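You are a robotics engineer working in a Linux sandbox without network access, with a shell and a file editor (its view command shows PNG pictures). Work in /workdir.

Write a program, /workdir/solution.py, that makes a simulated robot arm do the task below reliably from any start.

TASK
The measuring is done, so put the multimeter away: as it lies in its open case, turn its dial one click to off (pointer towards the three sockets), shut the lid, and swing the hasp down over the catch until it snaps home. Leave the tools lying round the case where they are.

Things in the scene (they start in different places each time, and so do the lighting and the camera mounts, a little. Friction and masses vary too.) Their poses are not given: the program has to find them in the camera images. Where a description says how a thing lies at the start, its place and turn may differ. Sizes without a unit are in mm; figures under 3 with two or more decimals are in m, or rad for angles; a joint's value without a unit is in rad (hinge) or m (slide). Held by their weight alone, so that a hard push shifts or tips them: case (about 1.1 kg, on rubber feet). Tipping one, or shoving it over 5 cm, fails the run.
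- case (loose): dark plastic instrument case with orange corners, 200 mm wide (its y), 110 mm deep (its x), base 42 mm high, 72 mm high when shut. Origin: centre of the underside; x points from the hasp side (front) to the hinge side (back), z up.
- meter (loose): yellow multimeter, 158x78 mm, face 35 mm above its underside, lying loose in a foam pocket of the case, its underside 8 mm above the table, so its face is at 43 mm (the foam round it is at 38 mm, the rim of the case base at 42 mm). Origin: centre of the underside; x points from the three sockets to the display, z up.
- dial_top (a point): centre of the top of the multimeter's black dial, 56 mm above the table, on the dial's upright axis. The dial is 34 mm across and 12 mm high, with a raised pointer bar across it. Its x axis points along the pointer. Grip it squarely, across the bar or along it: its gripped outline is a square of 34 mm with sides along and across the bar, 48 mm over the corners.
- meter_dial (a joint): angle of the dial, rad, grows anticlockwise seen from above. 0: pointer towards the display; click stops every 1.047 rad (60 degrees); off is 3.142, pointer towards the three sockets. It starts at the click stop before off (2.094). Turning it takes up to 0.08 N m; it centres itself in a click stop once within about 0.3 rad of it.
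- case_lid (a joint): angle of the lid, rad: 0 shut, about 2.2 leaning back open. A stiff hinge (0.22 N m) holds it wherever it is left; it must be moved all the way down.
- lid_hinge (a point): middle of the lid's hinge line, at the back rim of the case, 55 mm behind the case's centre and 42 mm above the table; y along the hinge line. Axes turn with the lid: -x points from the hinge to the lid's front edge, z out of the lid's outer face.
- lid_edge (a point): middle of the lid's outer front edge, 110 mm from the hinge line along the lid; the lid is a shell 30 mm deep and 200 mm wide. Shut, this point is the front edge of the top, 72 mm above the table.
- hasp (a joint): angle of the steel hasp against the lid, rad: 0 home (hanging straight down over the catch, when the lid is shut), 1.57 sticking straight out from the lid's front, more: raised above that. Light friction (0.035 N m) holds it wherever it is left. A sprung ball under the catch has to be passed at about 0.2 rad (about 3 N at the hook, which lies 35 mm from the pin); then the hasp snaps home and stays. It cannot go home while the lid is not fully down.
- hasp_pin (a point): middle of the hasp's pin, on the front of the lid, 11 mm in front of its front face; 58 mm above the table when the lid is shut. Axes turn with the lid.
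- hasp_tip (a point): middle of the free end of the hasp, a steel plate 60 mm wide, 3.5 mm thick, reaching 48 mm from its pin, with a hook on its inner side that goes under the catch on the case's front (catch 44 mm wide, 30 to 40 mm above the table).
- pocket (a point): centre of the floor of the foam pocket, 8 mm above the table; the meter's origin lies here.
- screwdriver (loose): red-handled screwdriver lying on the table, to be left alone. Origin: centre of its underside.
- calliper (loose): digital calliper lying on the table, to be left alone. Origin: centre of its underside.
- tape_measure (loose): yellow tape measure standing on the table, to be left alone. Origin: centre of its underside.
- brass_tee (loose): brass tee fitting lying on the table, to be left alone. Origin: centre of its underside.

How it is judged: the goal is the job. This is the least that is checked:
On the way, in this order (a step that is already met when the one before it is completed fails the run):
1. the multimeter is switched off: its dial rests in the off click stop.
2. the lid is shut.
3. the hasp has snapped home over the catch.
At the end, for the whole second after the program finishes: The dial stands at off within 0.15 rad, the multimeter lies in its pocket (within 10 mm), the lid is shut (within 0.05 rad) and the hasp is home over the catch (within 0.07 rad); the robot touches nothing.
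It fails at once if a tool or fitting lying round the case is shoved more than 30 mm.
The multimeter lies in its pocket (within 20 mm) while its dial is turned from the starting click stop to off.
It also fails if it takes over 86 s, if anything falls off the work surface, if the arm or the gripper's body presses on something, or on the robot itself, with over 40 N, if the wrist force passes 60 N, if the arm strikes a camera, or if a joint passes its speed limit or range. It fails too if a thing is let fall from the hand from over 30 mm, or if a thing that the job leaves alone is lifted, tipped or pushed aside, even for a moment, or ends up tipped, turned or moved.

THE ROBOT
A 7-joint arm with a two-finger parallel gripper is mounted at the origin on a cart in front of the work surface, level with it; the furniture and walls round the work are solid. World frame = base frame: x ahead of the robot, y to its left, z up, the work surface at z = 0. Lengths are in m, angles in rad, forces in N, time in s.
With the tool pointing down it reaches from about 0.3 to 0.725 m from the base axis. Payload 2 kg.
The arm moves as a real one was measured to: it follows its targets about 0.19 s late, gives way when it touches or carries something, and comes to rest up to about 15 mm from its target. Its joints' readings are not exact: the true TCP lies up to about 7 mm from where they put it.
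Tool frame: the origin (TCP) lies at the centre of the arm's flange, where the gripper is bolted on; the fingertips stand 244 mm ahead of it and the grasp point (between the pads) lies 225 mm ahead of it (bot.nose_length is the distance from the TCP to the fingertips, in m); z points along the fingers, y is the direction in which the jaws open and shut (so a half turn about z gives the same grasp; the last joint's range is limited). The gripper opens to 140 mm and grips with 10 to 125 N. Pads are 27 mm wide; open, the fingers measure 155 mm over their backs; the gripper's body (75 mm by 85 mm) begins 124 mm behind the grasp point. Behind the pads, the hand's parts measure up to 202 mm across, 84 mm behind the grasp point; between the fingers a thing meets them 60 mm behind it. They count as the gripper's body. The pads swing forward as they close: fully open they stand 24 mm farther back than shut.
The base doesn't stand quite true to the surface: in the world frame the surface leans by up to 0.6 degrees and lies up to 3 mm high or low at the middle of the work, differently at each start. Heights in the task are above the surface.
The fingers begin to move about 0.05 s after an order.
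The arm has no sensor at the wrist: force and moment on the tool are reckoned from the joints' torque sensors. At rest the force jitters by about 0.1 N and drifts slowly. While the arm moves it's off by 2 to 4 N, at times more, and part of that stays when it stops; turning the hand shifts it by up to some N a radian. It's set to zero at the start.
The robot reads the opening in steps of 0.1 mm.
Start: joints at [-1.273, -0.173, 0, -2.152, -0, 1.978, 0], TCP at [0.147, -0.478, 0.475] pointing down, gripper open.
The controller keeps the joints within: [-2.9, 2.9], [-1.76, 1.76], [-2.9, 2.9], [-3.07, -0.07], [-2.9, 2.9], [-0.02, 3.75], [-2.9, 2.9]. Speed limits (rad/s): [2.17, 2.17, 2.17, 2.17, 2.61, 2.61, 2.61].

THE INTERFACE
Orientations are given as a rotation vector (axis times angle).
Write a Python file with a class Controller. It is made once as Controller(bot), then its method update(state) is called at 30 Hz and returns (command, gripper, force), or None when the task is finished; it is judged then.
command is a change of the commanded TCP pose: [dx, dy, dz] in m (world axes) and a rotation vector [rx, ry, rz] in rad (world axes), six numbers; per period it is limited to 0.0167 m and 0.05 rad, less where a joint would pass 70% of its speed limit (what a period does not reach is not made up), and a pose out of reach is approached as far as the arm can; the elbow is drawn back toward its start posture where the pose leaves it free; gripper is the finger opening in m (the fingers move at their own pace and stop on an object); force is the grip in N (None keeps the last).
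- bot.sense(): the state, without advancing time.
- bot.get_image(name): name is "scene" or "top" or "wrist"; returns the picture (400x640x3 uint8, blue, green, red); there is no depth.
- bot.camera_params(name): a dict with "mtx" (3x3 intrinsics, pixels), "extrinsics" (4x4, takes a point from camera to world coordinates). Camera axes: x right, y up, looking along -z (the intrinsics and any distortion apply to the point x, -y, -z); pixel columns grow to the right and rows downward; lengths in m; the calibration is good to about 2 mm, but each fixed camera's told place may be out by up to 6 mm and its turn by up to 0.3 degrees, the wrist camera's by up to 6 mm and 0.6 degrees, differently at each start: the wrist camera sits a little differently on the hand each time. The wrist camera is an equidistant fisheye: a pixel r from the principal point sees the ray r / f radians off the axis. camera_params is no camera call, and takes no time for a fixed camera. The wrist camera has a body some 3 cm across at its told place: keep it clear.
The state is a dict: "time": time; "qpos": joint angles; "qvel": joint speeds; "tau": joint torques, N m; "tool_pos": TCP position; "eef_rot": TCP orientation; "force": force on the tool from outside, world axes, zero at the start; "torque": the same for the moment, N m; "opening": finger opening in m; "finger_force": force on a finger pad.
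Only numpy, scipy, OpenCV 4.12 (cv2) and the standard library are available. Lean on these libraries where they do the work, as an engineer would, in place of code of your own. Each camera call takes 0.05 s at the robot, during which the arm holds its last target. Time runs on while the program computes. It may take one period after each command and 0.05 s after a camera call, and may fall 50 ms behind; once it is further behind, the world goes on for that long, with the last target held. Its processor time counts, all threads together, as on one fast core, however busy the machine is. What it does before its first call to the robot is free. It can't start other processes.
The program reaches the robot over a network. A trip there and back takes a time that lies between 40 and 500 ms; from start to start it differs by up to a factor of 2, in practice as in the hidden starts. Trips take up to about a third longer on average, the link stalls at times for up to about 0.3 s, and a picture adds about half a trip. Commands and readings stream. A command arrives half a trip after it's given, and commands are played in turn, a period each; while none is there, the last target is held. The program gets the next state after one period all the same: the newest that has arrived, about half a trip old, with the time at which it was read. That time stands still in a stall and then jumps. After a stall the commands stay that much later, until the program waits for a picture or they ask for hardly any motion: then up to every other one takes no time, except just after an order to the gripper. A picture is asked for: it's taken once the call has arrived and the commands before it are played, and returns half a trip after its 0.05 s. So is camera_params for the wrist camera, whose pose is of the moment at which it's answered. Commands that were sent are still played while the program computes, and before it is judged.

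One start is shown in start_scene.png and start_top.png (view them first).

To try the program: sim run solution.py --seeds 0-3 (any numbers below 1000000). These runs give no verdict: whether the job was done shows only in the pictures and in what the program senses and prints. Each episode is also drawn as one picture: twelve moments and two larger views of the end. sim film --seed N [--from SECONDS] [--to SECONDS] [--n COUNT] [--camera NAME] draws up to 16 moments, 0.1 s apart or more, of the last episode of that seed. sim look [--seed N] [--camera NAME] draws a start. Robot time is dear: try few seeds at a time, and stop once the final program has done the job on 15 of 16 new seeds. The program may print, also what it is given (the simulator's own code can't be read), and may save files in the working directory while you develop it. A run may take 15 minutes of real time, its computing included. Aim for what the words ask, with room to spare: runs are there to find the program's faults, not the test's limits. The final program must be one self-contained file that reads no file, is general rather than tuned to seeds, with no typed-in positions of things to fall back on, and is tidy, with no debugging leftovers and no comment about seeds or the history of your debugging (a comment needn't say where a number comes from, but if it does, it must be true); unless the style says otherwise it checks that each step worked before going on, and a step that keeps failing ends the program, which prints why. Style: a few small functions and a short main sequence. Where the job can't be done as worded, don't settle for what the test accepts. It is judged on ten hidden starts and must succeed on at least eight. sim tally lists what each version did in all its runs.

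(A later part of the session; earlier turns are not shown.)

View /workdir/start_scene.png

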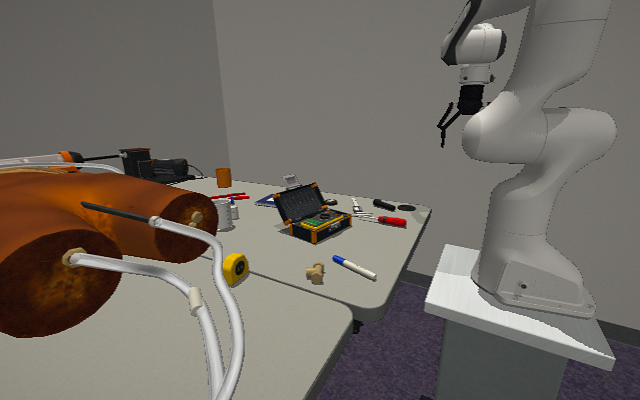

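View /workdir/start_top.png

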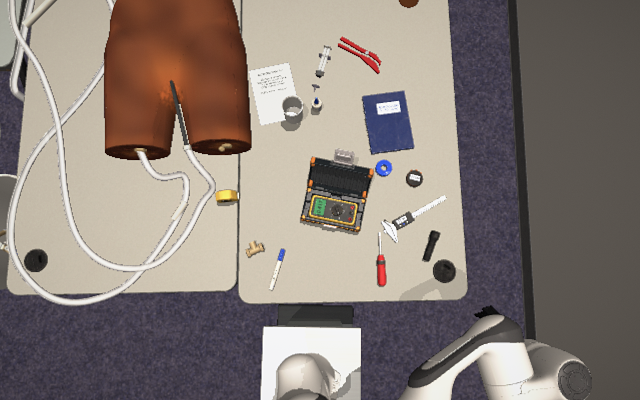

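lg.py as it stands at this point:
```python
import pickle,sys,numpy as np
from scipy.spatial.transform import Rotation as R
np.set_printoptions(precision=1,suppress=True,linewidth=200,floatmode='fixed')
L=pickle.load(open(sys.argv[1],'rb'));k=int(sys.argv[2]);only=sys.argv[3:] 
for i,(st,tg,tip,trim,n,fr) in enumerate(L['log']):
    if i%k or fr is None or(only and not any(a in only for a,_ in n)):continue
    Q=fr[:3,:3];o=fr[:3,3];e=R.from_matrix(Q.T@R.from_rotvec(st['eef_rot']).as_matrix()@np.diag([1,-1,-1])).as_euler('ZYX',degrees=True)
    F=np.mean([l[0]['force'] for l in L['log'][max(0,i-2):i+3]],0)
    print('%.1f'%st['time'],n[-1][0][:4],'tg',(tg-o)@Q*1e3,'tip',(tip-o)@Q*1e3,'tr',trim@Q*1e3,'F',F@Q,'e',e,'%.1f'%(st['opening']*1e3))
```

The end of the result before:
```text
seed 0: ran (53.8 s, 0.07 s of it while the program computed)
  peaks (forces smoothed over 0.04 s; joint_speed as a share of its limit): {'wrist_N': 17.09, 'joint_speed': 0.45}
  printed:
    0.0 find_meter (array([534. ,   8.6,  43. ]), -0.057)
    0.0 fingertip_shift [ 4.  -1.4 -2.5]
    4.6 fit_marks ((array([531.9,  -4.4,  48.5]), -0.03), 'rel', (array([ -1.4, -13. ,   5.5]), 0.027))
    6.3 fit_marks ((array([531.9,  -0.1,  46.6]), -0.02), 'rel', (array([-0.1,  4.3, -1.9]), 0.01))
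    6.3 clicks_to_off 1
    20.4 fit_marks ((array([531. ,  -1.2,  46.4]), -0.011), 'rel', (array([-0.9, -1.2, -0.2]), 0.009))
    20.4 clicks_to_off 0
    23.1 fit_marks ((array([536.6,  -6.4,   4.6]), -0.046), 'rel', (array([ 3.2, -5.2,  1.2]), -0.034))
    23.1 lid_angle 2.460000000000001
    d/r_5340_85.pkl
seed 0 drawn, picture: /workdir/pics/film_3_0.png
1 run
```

```bash
cd /workdir; python3 lg.py d/r_5340_85.pkl 10; cat > vw.py <<'E'
import pickle,sys,cv2,numpy as np
L=pickle.load(open(sys.argv[1],'rb'));w=[v[0] for v in L['views'][2:]]
while len(w)%3:w.append(w[0]*0)
cv2.imwrite('m.png',np.vstack([np.hstack(w[i:i+3]) for i in range(0,len(w),3)]))
E
python3 vw.py d/r_5340_85.pkl
```

View /workdir/pics/film_3_0.png

View /workdir/m.png

```text
0.0 foll tg [-358.9 -507.7  188.6] tip [-359.0 -507.9  188.6] tr [0.0 0.0 0.0] F [ 0.0 -0.3  0.0] e [-69.7  -0.1  -0.0] 140.0
0.9 foll tg [-346.8 -490.5  188.3] tip [-358.7 -507.8  188.6] tr [0.0 0.0 0.0] F [ 0.0 -0.5  0.1] e [-69.6  -0.1  -0.0] 140.0
1.2 foll tg [-315.7 -446.6  187.6] tip [-346.7 -498.3  185.5] tr [0.0 0.0 0.0] F [-1.1 -0.9 -0.3] e [-67.9   0.3  -0.2] 140.0
1.6 foll tg [-269.3 -380.9  186.5] tip [-315.7 -460.5  184.1] tr [0.0 0.0 0.0] F [-1.9 -0.4 -0.5] e [-62.6   0.6  -0.8] 140.0
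1.9 foll tg [-212.7 -300.8  185.1] tip [-266.9 -394.8  184.1] tr [0.0 0.0 0.0] F [-2.0 -0.4 -0.9] e [-53.5   0.5  -1.1] 140.0
2.2 foll tg [-152.3 -215.5  183.7] tip [-209.1 -312.9  183.0] tr [0.0 0.0 0.0] F [-3.8  0.4 -1.0] e [-42.5   0.2  -1.1] 140.0
2.6 foll tg [ -95.1 -134.5  182.3] tip [-156.8 -228.4  181.1] tr [0.0 0.0 0.0] F [-3.6 -1.0 -1.0] e [-30.9   0.2  -1.1] 140.0
2.9 foll tg [-47.3 -67.0 181.1] tip [-111.6 -143.1  181.8] tr [0.0 0.0 0.0] F [-4.6 -1.1 -0.4] e [-18.7   0.1  -1.6] 140.0
3.2 foll tg [-14.5 -20.6 180.3] tip [-64.0 -70.5 181.3] tr [0.0 0.0 0.0] F [-5.5 -2.2 -0.6] e [-9.5 -0.1 -0.3] 140.0
3.6 foll tg [ -0.4  -0.6 180.0] tip [-29.9 -21.5 179.8] tr [0.0 0.0 0.0] F [-5.8 -1.8 -1.3] e [-3.1  0.1  0.6] 140.0
3.9 wait tg [  0.0   0.0 180.0] tip [-10.2   2.8 177.7] tr [0.0 0.0 0.0] F [-6.3 -2.3 -0.4] e [0.2 0.1 0.8] 140.0
4.2 wait tg [  0.0   0.0 180.0] tip [ -6.3   3.4 177.2] tr [0.0 0.0 0.0] F [-6.0 -1.2 -0.6] e [0.4 0.1 1.0] 140.0
4.6 foll tg [  1.8  12.9 173.8] tip [ -4.3  16.7 172.1] tr [0.0 0.0 0.0] F [-6.0 -1.7 -1.1] e [-1.0  0.1  1.0] 140.0
5.1 foll tg [  0.6   4.3 111.1] tip [ -4.5  16.7 171.3] tr [0.0 0.0 0.0] F [-7.1 -2.3  0.0] e [-1.0  0.2  1.0] 140.0
5.5 wait tg [ 0.0  0.0 80.0] tip [ -0.8   8.5 121.2] tr [0.0 0.0 0.0] F [-5.9 -2.6 -0.6] e [-1.1  0.3  0.9] 140.0
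5.8 wait tg [ 0.0  0.0 80.0] tip [-4.3  4.0 75.6] tr [0.0 0.0 0.0] F [-5.7 -1.5 -1.0] e [-1.1  1.3  1.0] 140.0
6.2 wait tg [ 0.0  0.0 80.0] tip [-3.1  5.3 75.8] tr [0.0 0.0 0.0] F [-5.5 -1.4 -1.2] e [-1.0  1.1  1.0] 140.0
6.7 wait tg [ 0.1 -4.3 81.9] tip [-3.0  0.7 77.6] tr [0.0 0.0 0.0] F [-5.4 -1.2 -1.0] e [-1.6  1.1  0.9] 140.0
7.0 foll tg [ 0.1 -4.8 78.6] tip [-2.9  0.5 77.6] tr [0.0 0.0 0.0] F [-6.0 -0.9 -1.1] e [-1.6  1.1  0.9] 63.5
7.4 foll tg [ 0.0 -6.8 64.4] tip [-2.3 -1.6 77.7] tr [0.0 0.0 0.0] F [-5.5 -2.5 -1.0] e [-3.7  1.0  0.8] 56.0
7.7 foll tg [ 0.0 -9.5 45.5] tip [-2.7 -3.7 68.8] tr [0.0 0.0 0.0] F [-4.7 -0.1 -0.8] e [-18.0   0.9   0.6] 56.0
8.1 foll tg [  0.0 -11.5  31.3] tip [-3.5 -5.9 49.1] tr [0.0 0.0 0.0] F [-3.3  0.5 -0.1] e [-37.9   1.2   0.3] 56.0
8.4 wait tg [  0.0 -12.0  28.0] tip [-3.7 -8.0 34.0] tr [0.0 0.0 0.0] F [-2.9  0.3 -0.1] e [-54.0   1.3  -0.1] 56.0
8.7 sett tg [  0.0 -12.0  28.0] tip [-3.7 -8.7 29.2] tr [ 0.2 -0.2  0.0] F [-2.0  0.4 -0.6] e [-59.2   1.3  -0.3] 56.0
9.0 sett tg [  0.0 -12.0  28.0] tip [-3.6 -9.0 29.3] tr [ 2.0 -1.7  0.0] F [-2.3  0.2 -0.3] e [-59.5   1.3  -0.3] 56.0
9.4 sett tg [  0.0 -12.0  28.0] tip [ -3.3 -10.6  29.3] tr [ 3.7 -2.9  0.0] F [-1.9  0.5  0.1] e [-59.6   1.2  -0.3] 56.0
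9.7 sett tg [  0.0 -12.0  28.0] tip [ -3.0 -11.8  29.1] tr [ 5.1 -2.9  0.0] F [-2.1 -0.9 -0.5] e [-59.8   1.2  -0.3] 56.0
10.0 sett tg [  0.0 -12.0  28.0] tip [ -2.9 -11.9  28.7] tr [ 6.6 -2.8  0.0] F [-2.1 -1.1  0.2] e [-59.7   1.1  -0.3] 56.0
10.4 sett tg [  0.0 -12.0  28.0] tip [ -2.7 -11.9  28.3] tr [ 8.0 -2.8  0.0] F [-1.8 -0.9  0.5] e [-59.7   1.1  -0.3] 56.0
10.7 sett tg [  0.0 -12.0  28.0] tip [ -2.3 -11.9  28.0] tr [ 9.3 -2.8  0.0] F [-1.8 -0.4  0.7] e [-59.7   1.1  -0.3] 56.0
11.0 sett tg [  0.0 -12.0  28.0] tip [ -0.9 -11.9  28.1] tr [10.1 -2.8  0.0] F [-2.0  0.1 -0.2] e [-59.7   1.1  -0.3] 56.0
11.4 foll tg [  0.0 -12.0  26.5] tip [  0.4 -11.9  28.0] tr [10.1 -2.8  0.0] F [-3.4 -0.1 -1.4] e [-59.7   1.0  -0.2] 56.0
11.7 foll tg [  0.0 -12.0  20.8] tip [  0.3 -12.0  27.2] tr [ 9.9 -2.8  0.0] F [-2.6  0.1 -1.1] e [-59.7   1.0  -0.3] 56.0
12.0 foll tg [  0.0 -12.0  13.2] tip [  1.1 -12.1  23.0] tr [ 9.7 -2.8  0.0] F [-1.2 -0.1 -1.2] e [-59.7   1.1  -0.3] 56.0
12.4 foll tg [  0.0 -12.0   6.4] tip [  2.3 -12.1  15.6] tr [ 9.0 -2.7 -0.0] F [-2.9  1.3  0.0] e [-59.7   1.1  -0.3] 56.0
12.7 foll tg [  0.0 -12.0   3.1] tip [  3.2 -12.1   8.8] tr [ 7.9 -2.7 -0.0] F [-1.3  1.2 -0.6] e [-59.8   1.1  -0.4] 56.0
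13.0 wait tg [  0.0 -12.0   3.0] tip [  3.5 -12.1   5.0] tr [ 7.6 -2.7 -0.0] F [-0.6  0.0  0.3] e [-59.8   1.1  -0.4] 56.0
13.4 sett tg [  0.0 -12.0   3.0] tip [  3.5 -12.1   4.6] tr [ 6.6 -2.7 -0.8] F [-1.0 -0.1  0.4] e [-59.8   1.1  -0.4] 56.0
13.7 sett tg [  0.0 -12.0   3.0] tip [  3.4 -12.2   4.3] tr [ 4.8 -2.7 -1.7] F [-0.8 -0.1  0.0] e [-59.8   1.1  -0.4] 56.0
14.0 sett tg [  0.0 -12.0   3.0] tip [  2.2 -12.3   2.8] tr [ 3.4 -2.8 -1.7] F [-2.2  1.1  0.5] e [-59.8   1.1  -0.4] 56.0
14.4 sett tg [  0.0 -12.0   3.0] tip [  1.1 -12.3   1.7] tr [ 2.6 -2.8 -1.7] F [-2.3  0.8  0.3] e [-59.8   1.1  -0.5] 56.0
14.7 wait tg [  0.0 -12.0   3.0] tip [  0.6 -12.4   1.2] tr [ 2.6 -2.8 -1.7] F [-1.2  0.6 -0.1] e [-59.8   1.1  -0.5] 42.0
15.1 wait tg [  0.0 -12.0   3.0] tip [  1.5 -12.4   1.5] tr [ 2.6 -2.8 -1.7] F [-1.7  0.4  0.8] e [-59.7   1.0  -0.4] 32.7
15.4 wait tg [  0.0 -12.0   3.0] tip [  1.5 -12.4   1.5] tr [ 2.6 -2.8 -1.7] F [-1.8  0.3  0.9] e [-59.7   1.0  -0.4] 32.7
15.7 foll tg [  0.0 -12.0   3.0] tip [  1.5 -12.4   1.5] tr [ 2.6 -2.8 -1.7] F [-1.6  0.2  0.8] e [-59.7   1.0  -0.4] 32.7
16.0 foll tg [  0.0 -12.0   3.0] tip [  1.6 -12.3   1.5] tr [ 2.6 -2.8 -1.7] F [-1.5  1.3 -0.4] e [-57.4   1.0  -0.3] 32.7
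16.4 foll tg [  0.0 -12.0   3.0] tip [  2.2 -11.7   1.7] tr [ 2.6 -2.8 -1.7] F [-3.0 -0.7 -0.7] e [-42.7   1.0  -0.0] 32.7
16.7 foll tg [  0.0 -12.0   3.0] tip [  2.8 -10.8   1.8] tr [ 2.6 -2.8 -1.7] F [-4.4 -0.3  0.4] e [-24.9   0.8   0.2] 32.7
17.0 wait tg [  0.0 -12.0   3.0] tip [ 3.1 -9.9  1.9] tr [ 2.6 -2.8 -1.7] F [-4.8 -1.5  2.4] e [-7.7  0.7  0.5] 32.7
17.4 wait tg [  0.0 -12.0   3.0] tip [ 3.2 -9.6  2.0] tr [ 2.6 -2.8 -1.7] F [-5.1 -2.7  0.3] e [-1.6  0.6  0.5] 32.7
17.7 wait tg [  0.0 -12.0   3.0] tip [ 3.3 -9.6  2.0] tr [ 2.6 -2.8 -1.7] F [-6.4 -3.3 -1.1] e [-1.1  0.6  0.6] 32.7
18.1 wait tg [  0.0 -12.0   3.0] tip [ 2.5 -9.6  1.5] tr [ 2.6 -2.8 -1.7] F [-6.0 -3.0 -1.5] e [-1.1  0.6  0.6] 56.0
18.4 foll tg [  0.0 -12.0   5.9] tip [ 2.5 -9.8  1.5] tr [ 2.6 -2.8 -1.7] F [-5.8 -3.4 -1.6] e [-1.1  0.6  0.5] 56.0
18.7 foll tg [  0.0 -12.0  25.1] tip [  2.5 -10.7   1.5] tr [ 2.6 -2.8 -1.7] F [-5.9 -2.9 -1.1] e [-1.1  0.6  0.5] 56.0
19.1 foll tg [ 0.0 -9.0 41.0] tip [  5.9 -11.5  10.3] tr [ 2.6 -2.8 -1.7] F [-5.2 -2.5 -1.2] e [-1.0 -0.1  0.5] 56.0
19.4 foll tg [ 0.0 -0.4 78.4] tip [  5.1 -10.9  24.8] tr [ 2.6 -2.8 -1.7] F [-6.5 -2.3 -2.2] e [-0.9 -0.3  0.4] 56.0
19.7 wait tg [ 0.0  0.0 80.0] tip [ 6.4 -3.3 62.4] tr [ 2.6 -2.8 -1.7] F [-5.9 -2.0  0.3] e [-0.0 -0.3  0.3] 56.0
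20.0 wait tg [ 0.0  0.0 80.0] tip [ 5.8 -1.8 74.2] tr [ 2.6 -2.8 -1.7] F [-5.9 -1.4 -0.3] e [ 0.2 -0.5  0.2] 134.7
20.4 foll tg [ -1.4   1.2 123.6] tip [  3.9  -1.1 117.4] tr [ 2.5 -2.8 -1.7] F [-5.6 -1.4 -0.9] e [-0.4 -0.5  0.2] 140.0
21.0 foll tg [ 12.9   0.4 161.3] tip [  3.8  -1.1 117.4] tr [ 2.5 -2.8 -1.7] F [-5.6 -1.6 -1.0] e [-0.4 -0.5  0.2] 140.0
21.3 foll tg [ 23.7  -0.0 180.0] tip [ 15.0  -1.7 147.7] tr [ 2.5 -2.8 -1.7] F [-5.9 -1.8 -0.8] e [-0.4 -0.3  0.2] 140.0
21.7 foll tg [ 79.4   0.0 180.0] tip [ 27.1  -2.3 176.1] tr [ 2.5 -2.8 -1.7] F [-6.2 -2.1 -2.0] e [-0.5 -0.8  0.2] 140.0
22.0 foll tg [150.7   0.0 180.0] tip [ 64.1  -1.3 182.1] tr [ 2.5 -2.8 -1.7] F [-7.2 -1.6 -0.5] e [-0.4 -1.2  0.3] 140.0
22.1 wait tg [170.0   0.0 180.0] tip [ 96.0  -0.9 182.9] tr [ 2.5 -2.8 -1.7] F [-5.5 -1.5 -0.1] e [-0.4 -1.2  0.5] 140.0
22.7 wait tg [170.0   0.0 180.0] tip [162.2  -0.4 173.7] tr [ 2.5 -2.8 -1.7] F [-6.2 -2.8 -1.8] e [-0.5 -0.4  0.8] 140.0
23.0 wait tg [170.0   0.0 180.0] tip [169.5  -0.3 175.6] tr [ 2.5 -2.8 -1.7] F [-6.0 -1.9 -0.2] e [-0.5 -0.5  0.7] 140.0
23.6 foll tg [181.4  -0.0 180.0] tip [169.9  -0.4 175.9] tr [ 2.5 -2.8 -1.7] F [-6.5 -2.5 -0.3] e [-0.5 -0.5  0.7] 140.0
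23.9 wait tg [192.8   0.0 180.0] tip [176.6  -0.5 177.5] tr [ 2.5 -2.8 -1.7] F [-6.9 -2.3 -1.8] e [-0.5 -0.4  0.7] 140.0
24.1 wait tg [192.8   0.0 180.0] tip [182.8  -0.6 177.5] tr [ 2.5 -2.8 -1.7] F [-5.4 -3.0 -1.9] e [-0.5 -0.4  0.7] 140.0
24.6 sett tg [192.8   0.0 180.0] tip [192.6  -0.6 175.5] tr [ 2.5 -2.8 -0.1] F [-6.6 -2.5  0.2] e [-0.5 -0.4  0.7] 140.0
24.9 foll tg [192.8   0.0 179.7] tip [192.8  -0.7 177.4] tr [ 2.5 -2.8  0.4] F [-7.4 -1.9 -0.4] e [-0.5 -0.4  0.7] 140.0
25.3 foll tg [192.8   0.0 169.2] tip [192.9  -0.8 177.8] tr [ 2.5 -2.7  0.4] F [-6.9 -2.3 -0.9] e [-0.5 -0.4  0.6] 140.0
25.6 foll tg [192.8   0.0 146.0] tip [191.2  -0.8 170.1] tr [ 2.8 -2.4  0.4] F [-5.9 -2.5  0.5] e [-0.5  0.2  0.6] 140.0
25.8 foll tg [192.8   0.0 115.7] tip [191.0  -0.7 160.6] tr [ 3.3 -2.2  0.4] F [-6.2 -2.1  1.9] e [-0.5  0.6  0.6] 140.0
26.3 foll tg [192.8   0.0  85.3] tip [193.1  -0.3 129.7] tr [ 3.3 -2.1  0.4] F [-6.6 -2.9 -1.0] e [-0.5  0.7  0.6] 140.0
26.6 foll tg [192.8   0.0  62.2] tip [193.1  -0.2 101.0] tr [ 3.2 -2.0  0.4] F [-6.3 -2.3 -0.9] e [-0.5  0.7  0.6] 140.0
26.9 foll tg [192.8   0.0  51.6] tip [192.8  -0.1  73.5] tr [ 3.1 -1.9  0.4] F [-6.5 -2.7 -1.0] e [-0.5  0.8  0.6] 140.0
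27.3 wait tg [192.8   0.0  51.3] tip [192.4  -0.1  56.1] tr [ 3.1 -1.9  0.4] F [-5.2 -1.8 -1.4] e [-0.5  0.8  0.6] 140.0
27.6 sett tg [192.8   0.0  51.3] tip [192.5  -0.1  52.9] tr [ 3.1 -1.9  0.4] F [-5.3 -1.7  0.1] e [-0.5  0.8  0.6] 140.0
27.9 foll tg [182.8   0.0  51.3] tip [192.6  -0.1  52.9] tr [ 3.1 -1.9  0.4] F [-5.9 -1.9 -0.0] e [-0.5  0.8  0.6] 140.0
28.3 foll tg [172.8  -0.0  51.3] tip [190.7   0.0  47.3] tr [ 3.1 -1.9  0.4] F [-5.9 -2.2 -0.6] e [-0.5  0.7  0.6] 140.0
28.4 foll tg [171.6   0.0  53.6] tip [186.3   0.1  45.0] tr [ 3.1 -1.9  1.5] F [-5.4 -1.8 -0.4] e [-0.5  0.7  0.6] 140.0
28.9 foll tg [167.6  -0.0  60.1] tip [178.5   0.2  48.8] tr [ 2.0 -2.0  0.9] F [-5.6 -0.8 -0.8] e [-0.5  0.7  0.6] 140.0
29.3 foll tg [160.0  -0.0  70.2] tip [177.2   0.2  51.5] tr [ 0.8 -2.1  0.2] F [-5.8 -2.5 -1.3] e [-0.5  0.7  0.5] 140.0
29.6 foll tg [147.7  -0.0  82.4] tip [172.3   0.2  58.4] tr [ 0.1 -2.2 -0.4] F [-6.4 -2.0 -1.8] e [-0.5  0.6  0.5] 140.0
29.9 foll tg [130.1   0.0  94.8] tip [166.1  -0.0  67.9] tr [-0.1 -2.3 -0.6] F [-3.6 -0.9 -3.2] e [-0.5  0.2  0.5] 140.0
30.1 foll tg [107.3   0.0 105.2] tip [162.2   0.1  73.6] tr [-0.1 -2.3 -0.5] F [-1.4 -1.1 -2.4] e [-0.4 -0.2  0.5] 140.0
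30.6 foll tg [ 83.9  -0.0 111.5] tip [142.6   0.8  93.5] tr [-0.0 -2.5 -0.5] F [-1.7 -1.0 -1.3] e [-0.4 -0.5  0.4] 140.0
30.9 foll tg [ 60.8   0.0 112.5] tip [121.1   1.5 106.9] tr [-0.1 -2.9 -1.0] F [-1.9 -0.8  0.9] e [-0.3 -0.8  0.4] 140.0
31.3 foll tg [ 38.6   0.0 107.9] tip [ 97.8   2.5 115.1] tr [-0.2 -3.7 -1.0] F [-0.9  0.4  1.9] e [-0.1 -0.8  0.3] 140.0
31.6 foll tg [19.4  0.0 99.1] tip [ 74.5   2.6 117.1] tr [-0.4 -4.8 -0.2] F [-3.1 -0.5  4.3] e [-0.1 -0.8  0.3] 140.0
31.8 foll tg [ 4.4  0.0 87.8] tip [ 55.1   1.6 112.9] tr [-0.8 -5.4  0.8] F [-4.1 -0.2  4.4] e [-0.1 -0.3  0.2] 140.0
32.3 foll tg [-6.1 -0.0 76.5] tip [22.1  0.5 97.3] tr [-2.0 -5.7  2.2] F [-5.4  0.0  1.6] e [-0.2  0.6  0.2] 140.0
32.6 foll tg [-12.7  -0.0  66.9] tip [ 5.7 -0.8 83.5] tr [-3.5 -5.7  3.6] F [-5.2 -2.7  0.5] e [-0.3  0.9  0.1] 140.0
32.9 foll tg [-16.2   0.0  60.6] tip [-6.2 -2.6 72.2] tr [-4.9 -4.9  4.5] F [-6.6 -2.0  0.6] e [-0.5  0.9  0.1] 140.0
33.3 foll tg [-17.3   0.0  58.5] tip [-14.7  -2.9  64.6] tr [-5.2 -3.8  4.7] F [-4.7 -2.0 -0.0] e [-0.5  1.0  0.1] 140.0
33.6 foll tg [-17.4   0.0  57.0] tip [-19.5  -2.9  60.0] tr [-4.6 -2.6  4.5] F [-5.8 -1.7 -1.2] e [-0.5  1.1  0.1] 140.0
33.9 foll tg [-17.9  -0.0  52.8] tip [-20.6  -2.9  58.9] tr [-3.3 -1.5  4.3] F [-5.9 -1.9 -0.5] e [-0.5  1.1  0.1] 140.0
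34.3 foll tg [-18.5   0.0  46.5] tip [-20.9  -2.9  57.9] tr [-2.0 -0.3  4.2] F [-5.8 -2.0 -0.4] e [-0.5  1.0  0.1] 140.0
34.6 foll tg [-19.3  -0.0  39.0] tip [-21.8  -2.2  55.5] tr [-1.0  0.3  4.1] F [-5.4 -2.2  0.7] e [-0.5  0.9  0.1] 140.0
34.9 foll tg [-20.1   0.0  31.3] tip [-22.9  -1.3  51.4] tr [0.8 1.0 3.9] F [-6.0 -2.5  1.6] e [-0.3  0.8  0.1] 140.0
35.3 foll tg [-20.8   0.0  24.7] tip [-23.0  -1.2  50.6] tr [2.7 1.5 3.7] F [-8.3 -2.1  6.7] e [-0.3  0.8  0.1] 140.0
35.6 wait tg [-21.0   0.0  22.5] tip [-22.9  -1.2  50.5] tr [3.5 1.7 3.6] F [-10.6  -2.4  12.0] e [-0.3  0.7  0.1] 140.0
35.9 foll tg [-21.1   0.0  32.6] tip [-22.8  -1.2  50.4] tr [3.5 1.7 3.6] F [-12.3  -2.6  15.2] e [-0.4  0.7  0.1] 140.0
36.3 foll tg [-21.4   0.0 102.5] tip [-22.6  -1.2  50.7] tr [3.5 1.7 3.6] F [-9.4 -2.6  5.6] e [-0.4  0.6  0.1] 140.0
36.6 foll tg [-17.7   0.0 125.4] tip [-15.0   0.9  83.5] tr [3.5 1.7 3.6] F [-6.1 -1.8 -0.7] e [-0.2  0.2  0.1] 140.0
36.9 foll tg [ -1.4  -0.0 157.2] tip [-12.5   1.0 124.2] tr [3.5 1.7 3.6] F [-5.7 -1.7 -1.3] e [-0.2 -0.6  0.1] 140.0
37.3 wait tg [  0.0   0.0 160.0] tip [  0.2   1.2 152.8] tr [3.5 1.7 3.6] F [-5.8 -3.1 -0.4] e [-0.2 -0.6  0.1] 140.0
37.6 wait tg [  0.0   0.0 160.0] tip [  3.7   1.2 160.8] tr [3.5 1.7 3.6] F [-5.1 -3.2 -0.6] e [-0.2 -0.7  0.1] 140.0
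38.2 wait tg [  0.0   0.0 160.0] tip [  3.5   1.2 160.7] tr [3.5 1.7 3.6] F [-5.5 -3.6 -0.3] e [-0.2 -0.7  0.1] 140.0
38.5 wait tg [  0.0   0.0 160.0] tip [  3.5   1.2 160.7] tr [3.5 1.7 3.6] F [-5.0 -3.3 -0.2] e [-0.2 -0.6  0.1] 82.2
38.8 foll tg [-28.4   0.0 147.4] tip [  3.5   1.2 160.7] tr [3.5 1.7 3.6] F [-5.2 -3.3 -0.2] e [-0.2 -0.6  0.1] 7.2
39.2 foll tg [-93.2   0.0 118.7] tip [ -4.0   1.1 154.6] tr [3.5 1.7 3.6] F [-5.2 -1.2 -0.0] e [-0.2  0.2  0.1] 0.0
39.5 wait tg [-105.0    0.0  113.5] tip [-59.5   0.5 125.2] tr [3.5 1.7 3.6] F [-6.1 -1.8 -1.2] e [-0.2  1.9  0.0] 0.0
39.8 sett tg [-105.0    0.0  113.5] tip [-100.4    0.5  113.2] tr [2.6 1.7 3.6] F [-6.3 -1.2 -0.5] e [-0.1  1.6  0.0] 0.0
40.2 sett tg [-105.0    0.0  113.5] tip [-101.8    0.4  114.7] tr [0.9 1.7 3.6] F [-5.4 -1.6 -1.6] e [-0.1  1.3  0.0] 0.0
40.5 sett tg [-105.0    0.0  113.5] tip [-103.2    0.4  114.0] tr [-0.2  1.7  3.6] F [-5.8 -0.9 -0.6] e [-0.1  1.3  0.0] 0.0
40.9 foll tg [-105.0    0.0  109.8] tip [-104.5    0.4  114.2] tr [-0.2  1.7  3.6] F [-6.2 -0.2 -0.3] e [-0.1  1.3  0.0] 0.0
41.2 foll tg [-105.0    0.0   90.4] tip [-104.7    0.4  112.3] tr [-0.3  1.6  3.6] F [-5.2 -1.3 -0.4] e [-0.1  1.1  0.0] 0.0
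41.5 foll tg [-105.1   -0.0   83.4] tip [-107.9    0.3   97.9] tr [0.2 1.4 3.6] F [-6.4 -1.1 -0.8] e [-0.1  0.7  0.0] 0.0
41.9 foll tg [-106.8    0.0   81.6] tip [-108.3    0.3   88.5] tr [1.7 1.3 2.9] F [-6.0 -2.1 -0.7] e [-0.1  0.8  0.0] 0.0
42.2 foll tg [-109.9    0.0   77.4] tip [-107.6    0.3   87.7] tr [3.3 1.2 1.5] F [-5.3 -2.5 -1.1] e [-0.1  0.7  0.0] 0.0
42.5 foll tg [-113.3    0.0   70.6] tip [-108.8    0.3   82.2] tr [4.2 1.1 0.7] F [-5.7 -2.7  0.5] e [-0.1  0.7  0.0] 0.0
42.8 foll tg [-115.4    0.0   61.6] tip [-111.0    0.3   75.2] tr [4.3 1.0 0.7] F [-5.2 -1.1  0.4] e [-0.1  0.7  0.0] 0.0
43.2 foll tg [-115.0    0.0   51.6] tip [-112.9    0.4   66.9] tr [3.8 0.9 0.8] F [-5.8 -1.7  0.8] e [-0.1  0.6  0.0] -0.0
43.5 foll tg [-111.8    0.0   41.8] tip [-113.4    0.6   57.3] tr [2.8 0.7 0.7] F [-6.9 -1.0  0.2] e [-0.1  0.6  0.0] -0.0
43.9 foll tg [-106.8    0.0   33.8] tip [-111.1    0.6   46.4] tr [1.8 0.4 0.4] F [-6.1 -1.3 -0.2] e [-0.1 -0.2  0.0] -0.0
44.2 foll tg [-101.4    0.0   28.4] tip [-107.3    0.9   38.4] tr [ 1.2  0.2 -0.0] F [-6.3 -1.6 -0.7] e [-0.0 -1.9  0.1] -0.0
44.5 foll tg [-97.2   0.0  25.4] tip [-103.7    0.9   33.4] tr [ 0.5 -0.2 -0.8] F [-6.7 -0.9 -0.5] e [-0.0 -3.1  0.1] -0.0
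44.9 foll tg [-95.3  -0.0  24.3] tip [-99.3   1.0  28.9] tr [ 0.0 -0.6 -1.5] F [-6.6 -1.6 -0.0] e [-0.0 -4.4  0.1] -0.0
45.2 wait tg [-95.3   0.0  24.3] tip [-97.0   1.0  26.7] tr [-0.0 -0.6 -1.6] F [-6.0 -3.2 -0.9] e [-0.0 -5.0  0.1] -0.0
45.5 sett tg [-95.3   0.0  24.3] tip [-96.6   1.0  26.2] tr [-0.0 -0.6 -1.6] F [-6.5 -3.2 -0.8] e [-0.0 -5.1  0.1] -0.0
45.8 foll tg [-94.7   0.0  24.2] tip [-96.6   1.0  26.2] tr [-0.0 -0.7 -1.7] F [-6.5 -3.1 -0.8] e [-0.0 -5.1  0.1] -0.0
46.2 foll tg [-93.0   0.0  23.9] tip [-96.4   1.0  26.1] tr [-0.1 -1.1 -2.4] F [-6.7 -3.2 -0.5] e [-0.0 -5.1  0.1] -0.0
46.5 foll tg [-90.3   0.0  23.5] tip [-95.0   1.0  25.2] tr [-0.2 -1.5 -2.9] F [-7.2 -3.1 -0.9] e [-0.0 -5.3  0.1] -0.0
46.9 foll tg [-86.8  -0.0  23.0] tip [-93.2   1.0  24.2] tr [-0.3 -1.9 -3.1] F [-5.9 -2.6  0.1] e [-0.0 -5.6  0.1] -0.0
47.2 foll tg [-82.9   0.0  22.4] tip [-91.1   1.1  23.2] tr [-0.2 -2.2 -3.1] F [-6.6 -0.7  0.4] e [-0.0 -5.9  0.1] -0.0
47.5 foll tg [-78.8  -0.0  21.8] tip [-88.7   1.0  22.2] tr [-0.2 -2.7 -2.8] F [-6.9 -1.7  0.2] e [-0.0 -6.3  0.1] -0.0
47.9 foll tg [-74.8   0.0  21.2] tip [-86.4   1.0  21.4] tr [-0.1 -3.1 -2.2] F [-7.4 -2.0  0.7] e [-0.1 -6.6  0.1] -0.0
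48.2 foll tg [-71.3  -0.0  20.7] tip [-85.6   1.0  21.2] tr [-0.0 -3.5 -1.6] F [-8.4 -1.8  1.5] e [-0.1 -6.8  0.1] -0.0
48.5 foll tg [-68.6  -0.0  20.3] tip [-84.5   1.0  20.9] tr [ 0.1 -3.9 -0.9] F [-8.4 -1.9  1.7] e [-0.1 -6.9  0.1] -0.0
48.9 foll tg [-66.9  -0.0  20.1] tip [-81.2   1.0  20.3] tr [ 0.2 -4.3 -0.2] F [-6.7 -0.2 -0.2] e [-0.1 -7.3  0.1] -0.0
49.2 foll tg [-66.3   0.0  20.0] tip [-78.2   0.5  20.0] tr [ 0.3 -4.5  0.5] F [-9.3  0.2  2.6] e [-0.1 -7.6  0.1] -0.0
49.5 wait tg [-66.3   0.0  20.0] tip [-78.2   0.5  20.0] tr [ 0.3 -4.5  0.5] F [-9.3  0.0  2.6] e [-0.1 -7.6  0.1] -0.0
49.9 foll tg [-71.4   0.0  20.0] tip [-78.2   0.5  20.0] tr [ 0.3 -4.5  0.5] F [-9.1  0.0  2.6] e [-0.1 -7.6  0.1] -0.0
50.2 foll tg [-99.2   0.0  20.0] tip [-78.3   0.5  19.9] tr [ 0.3 -4.5  0.5] F [-8.0 -0.4  1.3] e [-0.1 -7.6  0.1] -0.0
50.5 foll tg [-111.3   -0.0   22.4] tip [-93.5  -0.9  13.3] tr [ 0.3 -4.5  0.5] F [-5.6 -2.0 -2.4] e [-0.3 -7.1  0.1] -0.0
50.7 foll tg [-111.3   -0.0   85.4] tip [-107.2   -1.0   13.2] tr [ 0.3 -4.5  0.5] F [-6.3 -2.5 -2.3] e [-0.3 -7.1  0.1] -0.0
51.2 wait tg [-111.3   -0.0  120.0] tip [-113.0   -0.9   52.6] tr [ 0.3 -4.5  0.5] F [-6.5 -2.0 -2.1] e [-0.3 -4.2  0.1] -0.0
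51.5 wait tg [-111.3   -0.0  120.0] tip [-106.7   -0.7  114.9] tr [ 0.3 -4.5  0.5] F [-4.8 -1.5  0.9] e [-0.3 -1.0  0.1] 24.4
51.9 wait tg [-111.3   -0.0  120.0] tip [-108.4   -0.7  117.8] tr [ 0.3 -4.5  0.5] F [-4.9 -3.4 -1.1] e [-0.3 -0.6  0.1] 107.8
```

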